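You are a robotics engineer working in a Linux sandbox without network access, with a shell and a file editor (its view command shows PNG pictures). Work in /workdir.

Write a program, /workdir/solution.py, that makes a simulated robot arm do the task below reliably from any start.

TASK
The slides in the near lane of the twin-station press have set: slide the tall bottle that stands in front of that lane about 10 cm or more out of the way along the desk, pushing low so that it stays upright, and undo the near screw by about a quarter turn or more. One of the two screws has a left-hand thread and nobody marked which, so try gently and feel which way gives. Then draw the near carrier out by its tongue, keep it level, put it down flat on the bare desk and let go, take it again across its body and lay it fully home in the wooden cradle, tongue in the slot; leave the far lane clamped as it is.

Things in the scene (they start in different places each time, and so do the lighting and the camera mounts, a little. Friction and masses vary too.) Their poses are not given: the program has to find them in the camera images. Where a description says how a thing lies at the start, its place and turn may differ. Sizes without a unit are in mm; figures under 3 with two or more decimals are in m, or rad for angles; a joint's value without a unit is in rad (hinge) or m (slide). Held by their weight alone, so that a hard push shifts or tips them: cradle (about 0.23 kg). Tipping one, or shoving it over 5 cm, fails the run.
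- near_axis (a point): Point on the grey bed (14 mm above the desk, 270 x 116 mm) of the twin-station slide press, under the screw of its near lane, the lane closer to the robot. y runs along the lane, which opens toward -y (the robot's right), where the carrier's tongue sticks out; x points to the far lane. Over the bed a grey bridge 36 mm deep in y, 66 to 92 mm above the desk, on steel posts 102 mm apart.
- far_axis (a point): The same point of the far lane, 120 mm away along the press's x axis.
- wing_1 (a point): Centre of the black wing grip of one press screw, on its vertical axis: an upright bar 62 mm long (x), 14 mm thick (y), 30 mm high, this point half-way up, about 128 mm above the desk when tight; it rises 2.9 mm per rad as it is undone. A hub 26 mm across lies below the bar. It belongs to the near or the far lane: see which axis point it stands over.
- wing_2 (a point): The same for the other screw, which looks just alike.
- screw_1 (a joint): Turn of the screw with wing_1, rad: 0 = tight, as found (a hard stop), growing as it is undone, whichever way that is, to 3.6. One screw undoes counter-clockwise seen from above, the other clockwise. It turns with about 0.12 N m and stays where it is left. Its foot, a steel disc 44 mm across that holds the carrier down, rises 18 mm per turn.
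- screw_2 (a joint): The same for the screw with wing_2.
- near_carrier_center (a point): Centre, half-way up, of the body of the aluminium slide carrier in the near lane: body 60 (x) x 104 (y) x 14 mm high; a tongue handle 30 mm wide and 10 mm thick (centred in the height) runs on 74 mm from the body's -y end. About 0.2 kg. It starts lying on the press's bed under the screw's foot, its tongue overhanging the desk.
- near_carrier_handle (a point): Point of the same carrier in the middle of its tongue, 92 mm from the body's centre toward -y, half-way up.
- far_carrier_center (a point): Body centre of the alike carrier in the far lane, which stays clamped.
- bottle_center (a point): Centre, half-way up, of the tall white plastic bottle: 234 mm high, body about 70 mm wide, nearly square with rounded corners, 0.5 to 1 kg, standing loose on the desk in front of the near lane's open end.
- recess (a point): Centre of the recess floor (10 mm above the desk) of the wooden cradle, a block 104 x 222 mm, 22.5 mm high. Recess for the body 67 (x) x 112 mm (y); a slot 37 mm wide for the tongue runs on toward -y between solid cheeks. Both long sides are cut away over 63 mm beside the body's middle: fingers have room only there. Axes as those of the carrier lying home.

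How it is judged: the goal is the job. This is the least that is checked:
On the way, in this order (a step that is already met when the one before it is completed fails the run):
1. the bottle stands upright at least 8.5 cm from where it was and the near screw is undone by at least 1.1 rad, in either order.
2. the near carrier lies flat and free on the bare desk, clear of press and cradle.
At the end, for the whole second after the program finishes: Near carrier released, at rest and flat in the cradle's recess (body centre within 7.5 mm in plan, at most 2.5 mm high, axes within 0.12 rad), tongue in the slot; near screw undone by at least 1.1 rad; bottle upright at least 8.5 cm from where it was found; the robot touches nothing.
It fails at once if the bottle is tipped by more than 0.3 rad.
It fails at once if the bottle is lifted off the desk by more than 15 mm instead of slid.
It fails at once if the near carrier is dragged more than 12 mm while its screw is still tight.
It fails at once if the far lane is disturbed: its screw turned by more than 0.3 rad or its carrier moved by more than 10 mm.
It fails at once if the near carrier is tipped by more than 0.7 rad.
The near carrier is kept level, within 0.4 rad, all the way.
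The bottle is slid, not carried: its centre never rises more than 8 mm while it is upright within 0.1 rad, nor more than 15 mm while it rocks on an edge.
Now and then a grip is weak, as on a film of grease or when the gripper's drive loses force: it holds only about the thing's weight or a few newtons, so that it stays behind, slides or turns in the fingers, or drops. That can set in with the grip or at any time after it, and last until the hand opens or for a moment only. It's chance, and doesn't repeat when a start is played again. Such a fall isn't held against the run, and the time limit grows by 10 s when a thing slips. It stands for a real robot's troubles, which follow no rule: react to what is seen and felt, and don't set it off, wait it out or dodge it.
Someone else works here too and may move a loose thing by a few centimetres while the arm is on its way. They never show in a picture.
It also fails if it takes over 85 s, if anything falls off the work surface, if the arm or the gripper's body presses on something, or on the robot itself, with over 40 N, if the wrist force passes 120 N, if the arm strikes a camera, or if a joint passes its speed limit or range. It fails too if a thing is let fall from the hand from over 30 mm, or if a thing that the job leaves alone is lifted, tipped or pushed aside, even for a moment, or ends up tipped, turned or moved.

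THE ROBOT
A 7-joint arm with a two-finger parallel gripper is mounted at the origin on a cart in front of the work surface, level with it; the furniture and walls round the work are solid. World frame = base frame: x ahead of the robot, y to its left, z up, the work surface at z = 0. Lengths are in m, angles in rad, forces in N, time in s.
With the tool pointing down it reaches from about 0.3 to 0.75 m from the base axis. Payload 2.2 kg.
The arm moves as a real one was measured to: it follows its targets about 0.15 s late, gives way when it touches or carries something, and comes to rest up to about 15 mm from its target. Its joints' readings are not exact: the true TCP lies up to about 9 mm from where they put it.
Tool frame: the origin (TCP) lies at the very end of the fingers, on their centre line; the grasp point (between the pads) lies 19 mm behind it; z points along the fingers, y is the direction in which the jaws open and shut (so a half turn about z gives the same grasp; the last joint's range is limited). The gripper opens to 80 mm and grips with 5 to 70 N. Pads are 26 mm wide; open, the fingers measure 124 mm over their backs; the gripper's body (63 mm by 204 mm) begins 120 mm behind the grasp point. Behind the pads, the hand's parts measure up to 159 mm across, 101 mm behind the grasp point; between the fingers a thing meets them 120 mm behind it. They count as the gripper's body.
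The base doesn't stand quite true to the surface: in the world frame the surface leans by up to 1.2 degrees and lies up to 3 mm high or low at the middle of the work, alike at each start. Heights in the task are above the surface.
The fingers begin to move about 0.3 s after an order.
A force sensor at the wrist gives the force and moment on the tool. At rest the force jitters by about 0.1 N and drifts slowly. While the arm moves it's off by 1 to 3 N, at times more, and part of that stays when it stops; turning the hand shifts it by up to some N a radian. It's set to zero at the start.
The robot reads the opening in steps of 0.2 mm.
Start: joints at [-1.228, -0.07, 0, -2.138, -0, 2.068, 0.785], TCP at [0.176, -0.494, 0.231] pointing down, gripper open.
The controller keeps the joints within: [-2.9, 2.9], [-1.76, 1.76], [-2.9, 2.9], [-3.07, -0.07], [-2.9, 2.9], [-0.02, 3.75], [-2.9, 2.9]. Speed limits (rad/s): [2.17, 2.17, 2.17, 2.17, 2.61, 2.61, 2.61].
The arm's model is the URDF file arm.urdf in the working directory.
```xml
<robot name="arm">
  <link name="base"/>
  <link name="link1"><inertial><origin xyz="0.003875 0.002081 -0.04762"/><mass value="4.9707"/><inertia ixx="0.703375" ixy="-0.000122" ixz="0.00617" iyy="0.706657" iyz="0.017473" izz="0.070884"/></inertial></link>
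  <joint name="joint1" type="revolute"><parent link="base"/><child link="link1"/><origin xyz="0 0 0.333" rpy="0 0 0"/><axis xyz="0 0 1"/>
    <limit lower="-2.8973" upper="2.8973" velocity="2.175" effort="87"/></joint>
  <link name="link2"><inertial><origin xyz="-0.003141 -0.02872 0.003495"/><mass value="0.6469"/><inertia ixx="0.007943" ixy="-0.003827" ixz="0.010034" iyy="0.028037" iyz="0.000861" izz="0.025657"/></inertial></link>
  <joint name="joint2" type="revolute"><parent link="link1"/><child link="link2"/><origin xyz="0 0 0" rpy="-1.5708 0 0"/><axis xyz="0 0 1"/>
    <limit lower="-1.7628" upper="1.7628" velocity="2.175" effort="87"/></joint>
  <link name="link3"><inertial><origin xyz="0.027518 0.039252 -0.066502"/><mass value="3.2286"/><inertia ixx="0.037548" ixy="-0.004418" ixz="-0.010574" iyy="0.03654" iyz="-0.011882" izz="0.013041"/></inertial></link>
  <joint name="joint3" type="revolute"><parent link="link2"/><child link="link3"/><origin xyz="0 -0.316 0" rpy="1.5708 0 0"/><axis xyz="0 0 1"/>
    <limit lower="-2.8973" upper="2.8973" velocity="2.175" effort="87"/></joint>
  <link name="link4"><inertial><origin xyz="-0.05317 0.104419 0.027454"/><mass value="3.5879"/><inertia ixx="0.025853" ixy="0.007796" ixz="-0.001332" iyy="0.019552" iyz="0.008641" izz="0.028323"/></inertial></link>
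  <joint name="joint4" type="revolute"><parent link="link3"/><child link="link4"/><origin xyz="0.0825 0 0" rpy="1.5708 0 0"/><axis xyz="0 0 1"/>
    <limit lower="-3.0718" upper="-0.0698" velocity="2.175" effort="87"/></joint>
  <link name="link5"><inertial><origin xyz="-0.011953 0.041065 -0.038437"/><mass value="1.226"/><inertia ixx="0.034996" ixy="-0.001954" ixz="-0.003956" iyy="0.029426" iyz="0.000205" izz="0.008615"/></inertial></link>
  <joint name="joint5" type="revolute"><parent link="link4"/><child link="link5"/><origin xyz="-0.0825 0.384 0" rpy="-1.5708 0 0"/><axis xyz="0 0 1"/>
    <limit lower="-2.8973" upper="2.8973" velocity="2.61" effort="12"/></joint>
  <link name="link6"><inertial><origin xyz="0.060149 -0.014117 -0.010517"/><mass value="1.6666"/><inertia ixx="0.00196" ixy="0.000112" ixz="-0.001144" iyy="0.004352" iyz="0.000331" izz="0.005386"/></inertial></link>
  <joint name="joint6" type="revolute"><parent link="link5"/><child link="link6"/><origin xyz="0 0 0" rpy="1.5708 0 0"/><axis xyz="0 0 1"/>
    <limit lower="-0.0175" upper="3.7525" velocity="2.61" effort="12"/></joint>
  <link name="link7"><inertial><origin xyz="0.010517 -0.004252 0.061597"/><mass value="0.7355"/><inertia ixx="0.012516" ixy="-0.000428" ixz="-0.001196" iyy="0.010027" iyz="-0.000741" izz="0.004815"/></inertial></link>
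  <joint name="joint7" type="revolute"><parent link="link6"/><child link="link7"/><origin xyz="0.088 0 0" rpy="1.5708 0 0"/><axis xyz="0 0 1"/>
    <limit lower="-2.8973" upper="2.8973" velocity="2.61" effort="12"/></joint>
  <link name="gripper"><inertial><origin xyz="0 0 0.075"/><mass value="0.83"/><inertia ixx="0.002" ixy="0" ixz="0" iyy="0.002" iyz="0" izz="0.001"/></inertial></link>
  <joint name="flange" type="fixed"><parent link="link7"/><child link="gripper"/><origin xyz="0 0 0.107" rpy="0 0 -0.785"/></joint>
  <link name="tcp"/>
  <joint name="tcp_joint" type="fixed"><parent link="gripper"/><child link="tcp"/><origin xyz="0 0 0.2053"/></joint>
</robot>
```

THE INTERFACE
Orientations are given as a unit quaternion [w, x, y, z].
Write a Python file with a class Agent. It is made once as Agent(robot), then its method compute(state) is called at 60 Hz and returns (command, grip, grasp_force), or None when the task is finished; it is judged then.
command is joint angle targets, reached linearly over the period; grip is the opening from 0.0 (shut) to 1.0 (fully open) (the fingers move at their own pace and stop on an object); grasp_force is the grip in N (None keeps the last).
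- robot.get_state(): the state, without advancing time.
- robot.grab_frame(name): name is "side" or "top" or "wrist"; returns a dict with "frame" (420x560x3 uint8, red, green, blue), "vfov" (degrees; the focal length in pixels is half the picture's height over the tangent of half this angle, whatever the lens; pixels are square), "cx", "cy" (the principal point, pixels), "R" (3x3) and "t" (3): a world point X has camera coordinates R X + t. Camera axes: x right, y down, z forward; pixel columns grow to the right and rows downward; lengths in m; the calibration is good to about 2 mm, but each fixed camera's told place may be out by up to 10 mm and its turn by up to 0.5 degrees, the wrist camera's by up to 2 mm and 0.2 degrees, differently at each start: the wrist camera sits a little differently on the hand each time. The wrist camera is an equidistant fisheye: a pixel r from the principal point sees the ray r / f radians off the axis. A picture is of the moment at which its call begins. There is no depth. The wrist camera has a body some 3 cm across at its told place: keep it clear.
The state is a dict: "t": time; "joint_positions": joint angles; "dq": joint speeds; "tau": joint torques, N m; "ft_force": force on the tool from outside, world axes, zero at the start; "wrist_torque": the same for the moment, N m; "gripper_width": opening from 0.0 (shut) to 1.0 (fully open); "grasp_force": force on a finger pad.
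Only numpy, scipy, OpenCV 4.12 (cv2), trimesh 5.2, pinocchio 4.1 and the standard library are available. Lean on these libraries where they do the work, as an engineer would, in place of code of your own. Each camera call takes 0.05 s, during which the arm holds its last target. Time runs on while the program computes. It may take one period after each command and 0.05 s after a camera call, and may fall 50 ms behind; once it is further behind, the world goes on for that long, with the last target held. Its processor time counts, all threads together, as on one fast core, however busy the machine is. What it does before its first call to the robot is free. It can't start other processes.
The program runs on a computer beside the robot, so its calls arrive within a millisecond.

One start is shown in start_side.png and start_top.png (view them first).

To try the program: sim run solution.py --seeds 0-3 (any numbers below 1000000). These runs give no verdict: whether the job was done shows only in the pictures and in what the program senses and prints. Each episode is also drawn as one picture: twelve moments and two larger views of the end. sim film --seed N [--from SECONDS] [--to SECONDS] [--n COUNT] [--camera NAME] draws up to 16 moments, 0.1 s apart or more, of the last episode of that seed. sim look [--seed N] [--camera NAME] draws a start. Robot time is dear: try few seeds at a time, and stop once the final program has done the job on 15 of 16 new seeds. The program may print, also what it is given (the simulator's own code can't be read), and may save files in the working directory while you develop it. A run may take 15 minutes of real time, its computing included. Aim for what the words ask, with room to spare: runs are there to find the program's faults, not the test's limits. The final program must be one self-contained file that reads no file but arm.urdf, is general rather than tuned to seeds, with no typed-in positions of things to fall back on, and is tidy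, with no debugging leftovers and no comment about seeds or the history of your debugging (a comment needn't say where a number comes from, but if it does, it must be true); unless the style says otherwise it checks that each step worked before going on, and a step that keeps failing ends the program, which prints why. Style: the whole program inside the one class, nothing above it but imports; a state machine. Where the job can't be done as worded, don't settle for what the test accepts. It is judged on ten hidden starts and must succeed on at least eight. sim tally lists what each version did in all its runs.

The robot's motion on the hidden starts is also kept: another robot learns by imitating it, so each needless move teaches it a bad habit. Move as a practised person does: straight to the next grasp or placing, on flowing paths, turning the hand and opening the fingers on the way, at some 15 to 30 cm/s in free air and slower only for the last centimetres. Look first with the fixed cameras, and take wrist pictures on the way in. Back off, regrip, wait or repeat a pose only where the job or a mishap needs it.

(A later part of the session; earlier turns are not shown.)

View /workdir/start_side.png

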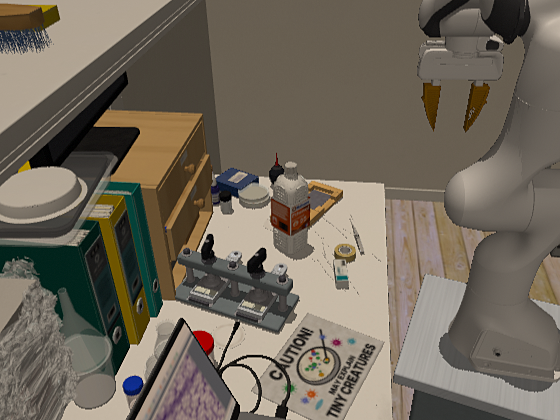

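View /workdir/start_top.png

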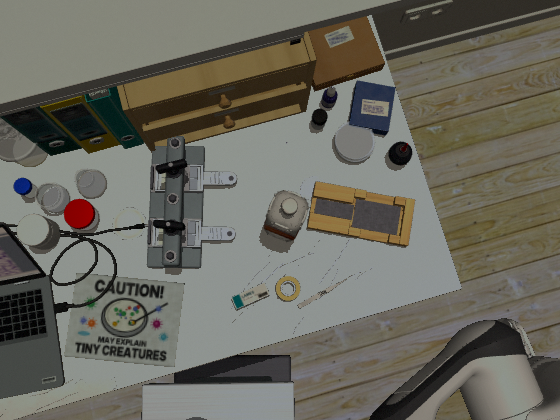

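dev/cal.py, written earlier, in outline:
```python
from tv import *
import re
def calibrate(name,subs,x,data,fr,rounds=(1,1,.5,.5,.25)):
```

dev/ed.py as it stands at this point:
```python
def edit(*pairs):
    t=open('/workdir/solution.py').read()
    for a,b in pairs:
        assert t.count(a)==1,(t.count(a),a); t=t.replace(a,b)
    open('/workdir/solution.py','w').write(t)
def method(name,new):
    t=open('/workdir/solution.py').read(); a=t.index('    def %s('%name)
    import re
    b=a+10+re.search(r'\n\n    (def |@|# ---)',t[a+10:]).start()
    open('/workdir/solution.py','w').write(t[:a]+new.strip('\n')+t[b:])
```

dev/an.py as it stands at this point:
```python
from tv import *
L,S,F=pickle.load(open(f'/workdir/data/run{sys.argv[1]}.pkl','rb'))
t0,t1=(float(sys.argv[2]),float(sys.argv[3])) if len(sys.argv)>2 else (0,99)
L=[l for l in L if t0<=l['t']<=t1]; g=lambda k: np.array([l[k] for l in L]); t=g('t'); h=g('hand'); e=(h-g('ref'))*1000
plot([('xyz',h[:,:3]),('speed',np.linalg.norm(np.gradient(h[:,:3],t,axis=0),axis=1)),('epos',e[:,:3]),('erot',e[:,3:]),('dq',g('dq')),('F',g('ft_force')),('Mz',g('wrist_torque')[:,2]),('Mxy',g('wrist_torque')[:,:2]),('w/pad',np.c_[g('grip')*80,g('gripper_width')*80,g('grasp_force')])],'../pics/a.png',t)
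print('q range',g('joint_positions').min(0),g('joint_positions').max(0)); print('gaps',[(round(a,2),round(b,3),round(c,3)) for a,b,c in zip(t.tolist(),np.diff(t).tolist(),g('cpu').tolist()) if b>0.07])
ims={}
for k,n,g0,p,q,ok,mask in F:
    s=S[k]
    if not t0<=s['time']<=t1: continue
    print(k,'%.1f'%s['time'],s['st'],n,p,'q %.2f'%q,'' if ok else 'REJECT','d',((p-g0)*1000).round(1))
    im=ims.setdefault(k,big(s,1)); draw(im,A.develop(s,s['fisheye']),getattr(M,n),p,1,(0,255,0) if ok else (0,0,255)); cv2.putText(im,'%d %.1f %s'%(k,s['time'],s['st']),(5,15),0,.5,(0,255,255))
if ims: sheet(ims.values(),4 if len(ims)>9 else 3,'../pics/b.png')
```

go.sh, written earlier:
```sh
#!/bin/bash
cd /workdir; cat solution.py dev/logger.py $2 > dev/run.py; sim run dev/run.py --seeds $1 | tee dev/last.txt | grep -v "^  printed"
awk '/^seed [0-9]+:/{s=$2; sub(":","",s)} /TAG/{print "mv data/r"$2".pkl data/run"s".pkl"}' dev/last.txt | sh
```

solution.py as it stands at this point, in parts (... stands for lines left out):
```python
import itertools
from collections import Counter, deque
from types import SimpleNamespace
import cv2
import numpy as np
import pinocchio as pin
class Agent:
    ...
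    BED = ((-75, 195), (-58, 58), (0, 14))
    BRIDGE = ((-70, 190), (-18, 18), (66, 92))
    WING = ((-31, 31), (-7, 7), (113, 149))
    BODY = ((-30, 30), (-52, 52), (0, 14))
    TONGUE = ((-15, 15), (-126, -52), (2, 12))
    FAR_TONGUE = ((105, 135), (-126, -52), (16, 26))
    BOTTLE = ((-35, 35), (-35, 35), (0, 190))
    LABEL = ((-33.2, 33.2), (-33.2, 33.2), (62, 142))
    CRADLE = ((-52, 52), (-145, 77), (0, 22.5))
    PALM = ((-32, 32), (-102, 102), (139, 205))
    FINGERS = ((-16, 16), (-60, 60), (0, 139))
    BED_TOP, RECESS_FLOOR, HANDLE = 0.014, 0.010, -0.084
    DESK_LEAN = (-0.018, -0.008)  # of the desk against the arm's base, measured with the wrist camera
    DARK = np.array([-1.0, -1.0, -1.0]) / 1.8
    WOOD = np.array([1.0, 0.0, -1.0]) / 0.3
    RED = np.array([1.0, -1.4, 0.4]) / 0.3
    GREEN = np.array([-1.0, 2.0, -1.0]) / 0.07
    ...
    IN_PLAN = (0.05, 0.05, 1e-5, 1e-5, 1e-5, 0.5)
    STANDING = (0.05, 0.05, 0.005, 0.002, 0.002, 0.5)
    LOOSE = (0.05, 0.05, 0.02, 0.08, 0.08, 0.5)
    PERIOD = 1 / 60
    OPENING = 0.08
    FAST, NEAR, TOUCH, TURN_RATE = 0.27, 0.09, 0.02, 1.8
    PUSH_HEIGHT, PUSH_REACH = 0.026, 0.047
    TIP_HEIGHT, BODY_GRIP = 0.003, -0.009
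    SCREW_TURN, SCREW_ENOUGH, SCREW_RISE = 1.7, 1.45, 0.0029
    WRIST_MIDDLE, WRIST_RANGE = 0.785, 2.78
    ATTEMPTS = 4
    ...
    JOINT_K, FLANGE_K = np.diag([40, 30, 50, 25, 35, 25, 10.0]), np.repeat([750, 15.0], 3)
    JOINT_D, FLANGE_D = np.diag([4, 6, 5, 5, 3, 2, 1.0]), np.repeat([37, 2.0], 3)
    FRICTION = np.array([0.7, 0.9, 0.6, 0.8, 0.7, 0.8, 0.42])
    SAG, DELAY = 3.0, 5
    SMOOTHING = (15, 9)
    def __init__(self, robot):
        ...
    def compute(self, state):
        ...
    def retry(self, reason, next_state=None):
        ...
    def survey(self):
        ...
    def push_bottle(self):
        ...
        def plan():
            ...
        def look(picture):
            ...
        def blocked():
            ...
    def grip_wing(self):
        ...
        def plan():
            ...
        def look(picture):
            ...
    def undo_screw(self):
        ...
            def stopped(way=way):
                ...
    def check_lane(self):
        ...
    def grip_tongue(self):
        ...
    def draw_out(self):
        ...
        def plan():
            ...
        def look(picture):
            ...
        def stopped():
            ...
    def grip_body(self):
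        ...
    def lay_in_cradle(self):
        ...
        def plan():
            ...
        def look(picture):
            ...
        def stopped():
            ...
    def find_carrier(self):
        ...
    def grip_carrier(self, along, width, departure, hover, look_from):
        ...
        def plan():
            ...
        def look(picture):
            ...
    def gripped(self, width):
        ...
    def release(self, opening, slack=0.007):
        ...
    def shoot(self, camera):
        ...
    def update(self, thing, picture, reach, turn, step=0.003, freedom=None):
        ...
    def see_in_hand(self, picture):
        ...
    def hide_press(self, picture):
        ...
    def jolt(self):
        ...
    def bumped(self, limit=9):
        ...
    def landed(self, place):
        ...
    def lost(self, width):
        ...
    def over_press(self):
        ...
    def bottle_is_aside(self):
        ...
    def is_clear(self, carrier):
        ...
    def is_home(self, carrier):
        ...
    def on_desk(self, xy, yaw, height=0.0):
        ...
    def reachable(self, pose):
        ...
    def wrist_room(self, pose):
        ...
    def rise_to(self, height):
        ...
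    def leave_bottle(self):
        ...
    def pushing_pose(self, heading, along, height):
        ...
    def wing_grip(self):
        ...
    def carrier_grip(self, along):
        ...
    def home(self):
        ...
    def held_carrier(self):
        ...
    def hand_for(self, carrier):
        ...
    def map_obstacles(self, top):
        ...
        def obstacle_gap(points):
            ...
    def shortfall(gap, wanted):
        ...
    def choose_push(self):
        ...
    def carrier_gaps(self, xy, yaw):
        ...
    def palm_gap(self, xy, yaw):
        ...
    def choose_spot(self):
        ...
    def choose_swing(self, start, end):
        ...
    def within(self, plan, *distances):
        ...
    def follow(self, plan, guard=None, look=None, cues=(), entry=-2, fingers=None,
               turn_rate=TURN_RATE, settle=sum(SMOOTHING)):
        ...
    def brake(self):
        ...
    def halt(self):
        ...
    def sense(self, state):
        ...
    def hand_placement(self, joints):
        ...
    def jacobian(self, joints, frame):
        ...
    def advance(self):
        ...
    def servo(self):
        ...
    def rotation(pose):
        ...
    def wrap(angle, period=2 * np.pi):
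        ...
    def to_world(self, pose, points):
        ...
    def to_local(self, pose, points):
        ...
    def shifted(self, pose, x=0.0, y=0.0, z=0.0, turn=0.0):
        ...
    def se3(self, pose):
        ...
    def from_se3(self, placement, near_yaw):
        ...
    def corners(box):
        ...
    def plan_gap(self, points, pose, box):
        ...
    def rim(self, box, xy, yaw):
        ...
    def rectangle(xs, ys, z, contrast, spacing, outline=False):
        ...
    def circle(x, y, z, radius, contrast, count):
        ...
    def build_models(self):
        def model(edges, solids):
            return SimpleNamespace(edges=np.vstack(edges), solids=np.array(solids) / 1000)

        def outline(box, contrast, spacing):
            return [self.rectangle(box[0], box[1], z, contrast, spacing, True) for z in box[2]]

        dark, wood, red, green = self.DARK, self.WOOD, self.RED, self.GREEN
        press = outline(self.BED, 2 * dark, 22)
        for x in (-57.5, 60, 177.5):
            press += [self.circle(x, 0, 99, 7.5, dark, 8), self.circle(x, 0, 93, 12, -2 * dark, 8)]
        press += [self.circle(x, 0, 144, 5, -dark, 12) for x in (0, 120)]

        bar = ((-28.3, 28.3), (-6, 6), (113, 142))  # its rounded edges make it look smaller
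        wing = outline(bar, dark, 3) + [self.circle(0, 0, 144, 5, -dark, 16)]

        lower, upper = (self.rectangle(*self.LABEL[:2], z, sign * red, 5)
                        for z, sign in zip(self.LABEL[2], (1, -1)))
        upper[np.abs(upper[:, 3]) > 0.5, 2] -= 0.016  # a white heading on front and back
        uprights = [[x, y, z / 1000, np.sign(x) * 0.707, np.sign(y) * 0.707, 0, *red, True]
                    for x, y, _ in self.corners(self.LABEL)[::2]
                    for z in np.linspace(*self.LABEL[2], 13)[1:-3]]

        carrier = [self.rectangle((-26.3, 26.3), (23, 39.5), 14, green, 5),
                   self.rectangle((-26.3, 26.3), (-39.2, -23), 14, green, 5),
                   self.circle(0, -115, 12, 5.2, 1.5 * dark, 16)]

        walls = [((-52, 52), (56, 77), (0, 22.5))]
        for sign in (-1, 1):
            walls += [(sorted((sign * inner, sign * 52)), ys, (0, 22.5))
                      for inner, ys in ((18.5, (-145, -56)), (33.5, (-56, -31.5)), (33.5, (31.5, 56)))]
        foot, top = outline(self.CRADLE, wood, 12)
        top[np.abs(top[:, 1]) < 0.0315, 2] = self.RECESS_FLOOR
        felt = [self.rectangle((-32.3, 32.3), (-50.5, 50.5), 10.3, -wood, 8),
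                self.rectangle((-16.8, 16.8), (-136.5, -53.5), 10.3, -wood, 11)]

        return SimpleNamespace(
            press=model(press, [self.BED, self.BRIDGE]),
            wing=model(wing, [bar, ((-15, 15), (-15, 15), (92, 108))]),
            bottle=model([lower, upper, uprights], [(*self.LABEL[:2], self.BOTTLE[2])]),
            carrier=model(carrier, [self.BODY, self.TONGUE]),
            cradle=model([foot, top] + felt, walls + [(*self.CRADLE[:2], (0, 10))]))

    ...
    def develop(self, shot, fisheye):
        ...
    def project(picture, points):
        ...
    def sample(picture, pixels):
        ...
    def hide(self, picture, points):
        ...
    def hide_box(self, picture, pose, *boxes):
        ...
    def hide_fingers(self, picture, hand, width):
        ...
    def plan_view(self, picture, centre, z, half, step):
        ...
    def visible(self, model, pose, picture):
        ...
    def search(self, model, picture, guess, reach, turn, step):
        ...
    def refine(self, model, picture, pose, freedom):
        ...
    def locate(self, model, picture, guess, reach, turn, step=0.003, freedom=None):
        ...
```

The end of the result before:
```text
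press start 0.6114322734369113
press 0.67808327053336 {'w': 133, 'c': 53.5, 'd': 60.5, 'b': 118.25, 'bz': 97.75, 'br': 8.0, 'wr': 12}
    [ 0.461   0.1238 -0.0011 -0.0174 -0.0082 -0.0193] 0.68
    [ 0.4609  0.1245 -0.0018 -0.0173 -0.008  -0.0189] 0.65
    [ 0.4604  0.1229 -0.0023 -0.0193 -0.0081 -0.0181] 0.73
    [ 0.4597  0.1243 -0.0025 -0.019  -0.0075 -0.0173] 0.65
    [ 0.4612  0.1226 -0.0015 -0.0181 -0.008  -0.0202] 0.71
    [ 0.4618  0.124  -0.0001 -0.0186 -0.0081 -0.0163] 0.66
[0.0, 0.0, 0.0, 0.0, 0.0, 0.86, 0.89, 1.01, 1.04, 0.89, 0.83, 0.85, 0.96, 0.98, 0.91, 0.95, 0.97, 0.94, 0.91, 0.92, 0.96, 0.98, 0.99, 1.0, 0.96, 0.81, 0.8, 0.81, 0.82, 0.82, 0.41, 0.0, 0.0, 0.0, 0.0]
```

```bash
cd /workdir/dev; cat > cal3.py <<'E'
from cal import *
P,L=pickle.load(open('/workdir/data/survey.pkl','rb')); W=[wrist(s) for s in P]
calibrate('press',[("((-75, 195), (-58, 58), (0, 14))","((60-{w}, 60+{w}), (-{c}, {d}), (0, 14))"),("(-57.5, 60, 177.5)","(60-{b}, 60, 60+{b})"),("99, 7.5,","{bz}, {br},"),("93, 12,","{wz}, {wr},"),("144, 5,","{dz}, 5,")],dict(w=134.5,c=54,d=61,b=119.5,bz=98.5,br=8,wr=12,dz=146.5,wz=94),[(W[i],np.array([.461,.124,-.0045,-.018,-.008,-.018])) for i in range(9,14)],(.05,.05,.0002,.002,.002,.1))
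calibrate('wing',[("((-28.3, 28.3), (-6, 6), (113, 142))","((-{l}, {l}), (-{w}, {w}), ({a}, {b}))"),("144, 5,","146.5, 5,")],dict(l=28.3,w=6,a=116,b=144),[(W[i],np.array([.461,.124,-.0045,-.018,-.008,1.44])) for i in range(9,15)],A.IN_PLAN)
E
OMP_NUM_THREADS=1 python cal3.py
```

```text
press start 0.652836157165561
press 0.7238747309915801 {'w': 134.0, 'c': 54, 'd': 61.25, 'b': 118.0, 'bz': 99.5, 'br': 7.75, 'wr': 12, 'dz': 145.75, 'wz': 96.5}
    [ 0.4613  0.1234 -0.0045 -0.0179 -0.0086 -0.019 ] 0.75
    [ 0.4611  0.1241 -0.0045 -0.018  -0.0086 -0.0186] 0.7
    [ 0.4604  0.1229 -0.0045 -0.0193 -0.0083 -0.0183] 0.78
    [ 0.4597  0.1242 -0.0046 -0.019  -0.0084 -0.0166] 0.62
    [ 0.4615  0.1224 -0.0045 -0.0185 -0.0083 -0.0207] 0.77
wing start 0.7285411840077609
wing 0.7335475734992265 {'l': 28.3, 'w': 6, 'a': 118, 'b': 144}
    [ 0.4611  0.1237 -0.0045 -0.018  -0.008   1.4369] 0.78
    [ 0.4609  0.1243 -0.0045 -0.018  -0.008   1.4347] 0.75
    [ 0.4605  0.1232 -0.0045 -0.018  -0.008   1.4436] 0.78
    [ 0.4596  0.1241 -0.0045 -0.018  -0.008   1.4407] 0.59
    [ 0.4613  0.1229 -0.0045 -0.018  -0.008   1.4375] 0.78
    [ 0.4619  0.125  -0.0045 -0.018  -0.008   1.4455] 0.73
```

```bash
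cd /workdir/dev; python - <<'E'
from ed import *
edit(("((-75, 195), (-58, 58), (0, 14))","((-74, 194), (-54, 61.3), (0, 14))"),("(-57.5, 60, 177.5)","(-58, 60, 178)"),("99, 7.5,","99.5, 7.7,"),("93, 12,","96, 12,"),("x, 0, 144, 5,","x, 0, 145.7, 5,"),("0, 0, 144, 5,","0, 0, 145.7, 5,"),("(113, 142)","(117, 144)"))
E
./go.sh 0-3; OMP_NUM_THREADS=1 python an.py 0
```

View /workdir/pics/a.png

```text
seed 0: ran (23.77 s, 0.35 s of it while the program computed)
  peaks (forces smoothed over 0.04 s; joint_speed as a share of its limit): {'wrist_N': 7.42, 'joint_speed': 0.8}
    22.4 s: the carrier lies home in the cradle
    TAG 88604920 survey@0.0 push_bottle@0.1 grip_wing@5.0 undo_screw@8.0 check_lane@10.5 grip_tongue@10.6 draw_out@13.2 grip_body@15.9 lay_in_cradle@17.8 find_carrier@21.1 done@22.4
    undone 1.70 way 1 bottle [0.136, 0.134] [ 0.623 -0.132] lane [ 0.167 -0.254] home [-0.6 -0.1 11.4 -0.1 -0.2  7.4]
seed 1: stopped at 43.32 s: joint 6 passed its speed limit (43.32 s, 0.52 s of it while the program computed)
  peaks (forces smoothed over 0.04 s; joint_speed as a share of its limit): {'wrist_N': 54.36, 'joint_speed': 1.37}
    30.4 s: lay_in_cradle: the carrier did not come down in the recess; trying again
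    30.4 s: lay_in_cradle: the carrier did not come down in the recess; trying again
    31.7 s: find_carrier: the carrier is not to be seen; trying again
    33.8 s: grip_body: no firm grip on the carrier's body; trying again
    38.5 s: grip_body: no firm grip on the carrier's body; trying again
    40.1 s: find_carrier: the carrier is not to be seen; trying again
    42.0 s: grip_body: no firm grip on the carrier's body; trying again
    43.2 s: giving up, grip_body keeps failing: no firm grip on the carrier's body
    TAG 25581428 survey@0.0 push_bottle@0.1 grip_wing@5.3 undo_screw@8.3 check_lane@11.4 grip_tongue@11.5 draw_out@14.3 grip_body@16.6 lay_in_cradle@18.6 find_carrier@21.9 grip_body@23.2 lay_in_cradle@24.6 find_carrier@26.4 grip_body@27.6 lay_in_cradle@29.1 find_carrier@30.4 grip_body@32.3 find_carrier@33.8 grip_body@34.9 find_carrier@38.5 grip_body@40.8 find_carrier@42.0 failed@43.2
    undone 1.67 way -1 bottle [0.152, 0.135] [ 0.644 -0.136] lane [ 0.147 -0.286] home [  -34.5   377.     23.9    35.7   -32.3 -1162.2]
seed 2: ran (32.6 s, 0.48 s of it while the program computed)
  peaks (forces smoothed over 0.04 s; joint_speed as a share of its limit): {'wrist_N': 6.61, 'joint_speed': 0.82}
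    19.3 s: lay_in_cradle: the carrier slipped from the fingers; trying again
    22.6 s: grip_body: no firm grip on the carrier's body; trying again
    25.5 s: grip_body: no firm grip on the carrier's body; trying again
    28.4 s: grip_body: no firm grip on the carrier's body; trying again
    31.2 s: giving up, grip_body keeps failing: no firm grip on the carrier's body
    TAG 78725117 survey@0.0 push_bottle@0.1 grip_wing@5.2 undo_screw@8.3 check_lane@11.4 grip_tongue@11.5 draw_out@14.6 grip_body@17.0 lay_in_cradle@18.9 find_carrier@19.3 grip_body@21.1 find_carrier@22.6 grip_body@24.0 find_carrier@25.5 grip_body@26.9 find_carrier@28.4 grip_body@29.8 failed@31.2
    undone 1.68 way -1 bottle [0.137, 0.139] [ 0.621 -0.115] lane [ 0.172 -0.203] home [ 8.4600e+01 -2.7580e+02 -2.7000e+00  1.0000e-01  0.0000e+00 -3.1017e+03]
seed 3: ran (24.55 s, 0.42 s of it while the program computed)
  peaks (forces smoothed over 0.04 s; joint_speed as a share of its limit): {'wrist_N': 6.74, 'joint_speed': 0.84}; upsets: ['cradle was moved 25 mm at 1.4 s']
    23.2 s: the carrier lies home in the cradle
    TAG 33486016 survey@0.0 push_bottle@0.1 grip_wing@5.2 undo_screw@8.2 check_lane@11.3 grip_tongue@11.3 draw_out@14.2 grip_body@16.7 lay_in_cradle@18.7 find_carrier@21.8 done@23.2
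    undone 1.67 way -1 bottle [0.124, 0.126] [ 0.627 -0.151] lane [ 0.159 -0.247] home [-1.4 -0.2 10.3 -0.4 -0.5  2.9]
seed 0 drawn, picture: /workdir/pics/film_19_0.png
seed 1 drawn, picture: /workdir/pics/film_19_1.png
seed 2 drawn, picture: /workdir/pics/film_19_2.png
seed 3 drawn, picture: /workdir/pics/film_19_3.png
4 run
q range [-1.228  -0.5965 -0.1494 -2.9419 -0.0626  2.0679 -2.4062] [ 0.2605  0.4809  0.1265 -1.9651  0.074   3.1663  1.9608]
gaps [(0.08, 0.317, 0.312)]
0 0.0 survey press [ 0.4597  0.1277 -0.0028 -0.018  -0.008  -0.0277] q 0.92  d [-65.3 127.7  -2.8   0.    0.  -27.7]
0 0.0 survey cradle [ 0.5073 -0.354   0.0062 -0.018  -0.008   2.9113] q 1.00  d [ -17.7 -354.     6.2    0.     0.  2911.3]
0 0.0 survey wing [ 0.4606  0.1272 -0.0028 -0.018  -0.008   1.429 ] q 0.95  d [   0.9   -0.6   -0.    -0.     0.  1456.7]
1 0.1 survey bottle [ 0.4758 -0.078   0.001  -0.018  -0.008  -0.3002] q 0.99  d [  23.    44.2   -0.6    0.     0.  -272.6]
1 0.1 survey press [ 0.4432  0.1477 -0.0033 -0.018  -0.008  -0.0381] q 0.50  d [-16.5  19.9  -0.5  -0.   -0.  -10.4]
2 2.3 push_bottle bottle [ 0.4927 -0.1083  0.0031 -0.0178 -0.0081 -0.321 ] q 0.90  d [  0.5 -10.5   1.6   0.2  -0.1 -20.7]
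3 2.6 push_bottle bottle [ 0.4913 -0.1069  0.0042 -0.0176 -0.008  -0.3312] q 0.92  d [ -1.5   1.5   1.1   0.2   0.1 -10.2]
4 6.5 grip_wing press [ 0.4608  0.1233 -0.0038 -0.019  -0.0083 -0.0186] q 0.88  d [ 1.1 -4.4 -1.  -1.  -0.3  9.1]
4 6.5 grip_wing wing [ 0.461   0.1235 -0.0039 -0.019  -0.0083  1.4451] q 0.91  d [ 0.2  0.2 -0.  -0.  -0.  16.1]
5 6.9 grip_wing press [ 0.4608  0.1243 -0.0035 -0.0189 -0.0085 -0.019 ] q 0.84  d [-0.   0.9  0.3  0.1 -0.1 -0.4]
5 6.9 grip_wing wing [ 0.4609  0.1242 -0.0035 -0.0189 -0.0085  1.4427] q 0.96  d [ 0.1 -0.   0.  -0.  -0.  -2.4]
6 10.5 undo_screw wing [ 0.4615  0.1267  0.0013 -0.0189 -0.0085  3.1415] q 0.94  d [ 0.6  2.5 -0.1  0.   0.  -5.3]
7 10.5 check_lane cradle [ 0.5082 -0.3574  0.0063 -0.018  -0.008   2.9112] q 1.00  d [ 0.9 -3.3  0.1  0.   0.  -0.1]
7 10.5 check_lane bottle [ 0.6233 -0.1324  0.0031 -0.018  -0.008  -0.2239] q 0.61  d [ -0.5   1.7  -0.1   0.    0.  -23. ]
8 11.9 grip_tongue carrier [ 0.4597  0.1257  0.0105 -0.0189 -0.0085 -0.0123] q 0.72  d [-0.9  1.1 -0.   0.  -0.   6.7]
9 12.1 grip_tongue carrier [ 0.4593  0.1262  0.0105 -0.0189 -0.0085 -0.0133] q 0.74  d [-0.4  0.5 -0.   0.  -0.  -1. ]
10 13.9 draw_out carrier [ 0.4587  0.084   0.0069 -0.047  -0.015  -0.0082] q 0.95  d [ -0.6  -0.7  -5.1 -27.4  -7.2   4.3]
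11 14.4 draw_out carrier [ 0.4586  0.0297  0.0146 -0.0137  0.0032 -0.0155] q 0.96  d [-0.   0.1  0.6  4.4 13.3 -0.9]
11 14.4 draw_out carrier [ 0.4587  0.0297  0.014  -0.0181 -0.0101 -0.0147] q 0.94  d [ 0.1 -0.1  0.  -0.   0.   0.7]
12 15.9 grip_body carrier [ 0.4592 -0.0103 -0.0011 -0.018  -0.008  -0.0186] q 0.71  d [ 1.   1.  -0.   0.  -0.   1.7]
13 16.9 grip_body carrier [ 0.4601 -0.0097 -0.0011 -0.018  -0.008  -0.0194] q 0.96  d [ 0.9  0.6 -0.   0.  -0.  -0.8]
14 19.6 lay_in_cradle carrier [ 0.482  -0.2683  0.0489 -0.0071 -0.0124 -2.5502] q 0.94  d [-0.8 -0.6 -1.5 14.  -3.1  2. ]
14 19.6 lay_in_cradle carrier [ 0.4823 -0.2688  0.0505 -0.021  -0.0093 -2.5485] q 0.94  d [ 0.3 -0.5 -0.   0.  -0.   1.6]
14 19.6 lay_in_cradle cradle [ 0.5079 -0.3598  0.0041 -0.0177 -0.0082  2.9215] q 0.98  d [-0.4 -2.4 -2.2  0.3 -0.2 10.3]
15 20.1 lay_in_cradle carrier [ 0.5072 -0.3586  0.0441 -0.0049  0.0016  2.9256] q 0.94  d [ 0.   0.7 -2.1 14.7  6.8 -1.5]
15 20.1 lay_in_cradle carrier [ 0.5069 -0.3593  0.0462 -0.0195 -0.0052  2.925 ] q 0.86  d [-0.2 -0.7 -0.  -0.  -0.  -0.6]
15 20.1 lay_in_cradle cradle [ 0.508  -0.3591  0.0027 -0.0181 -0.0081  2.9228] q 0.80  d [ 0.1  0.7 -1.4 -0.4  0.1  1.3]
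16 22.3 find_carrier carrier [ 0.5086 -0.3601  0.015  -0.0379 -0.0204 -3.3576] q 0.97  d [  0.9  -1.3  -0.6 -19.9 -12.4   0.5]
16 22.3 find_carrier carrier [ 0.5087 -0.3596  0.0134 -0.0182 -0.008  -3.3555] q 0.99  d [ 0.1  0.5 -1.6 -0.2  0.   2.1]
16 22.3 find_carrier cradle [ 0.5081 -0.3598  0.002  -0.0184 -0.0081  2.9203] q 0.94  d [ 0.2 -0.7 -0.7 -0.2  0.  -2.5]
```

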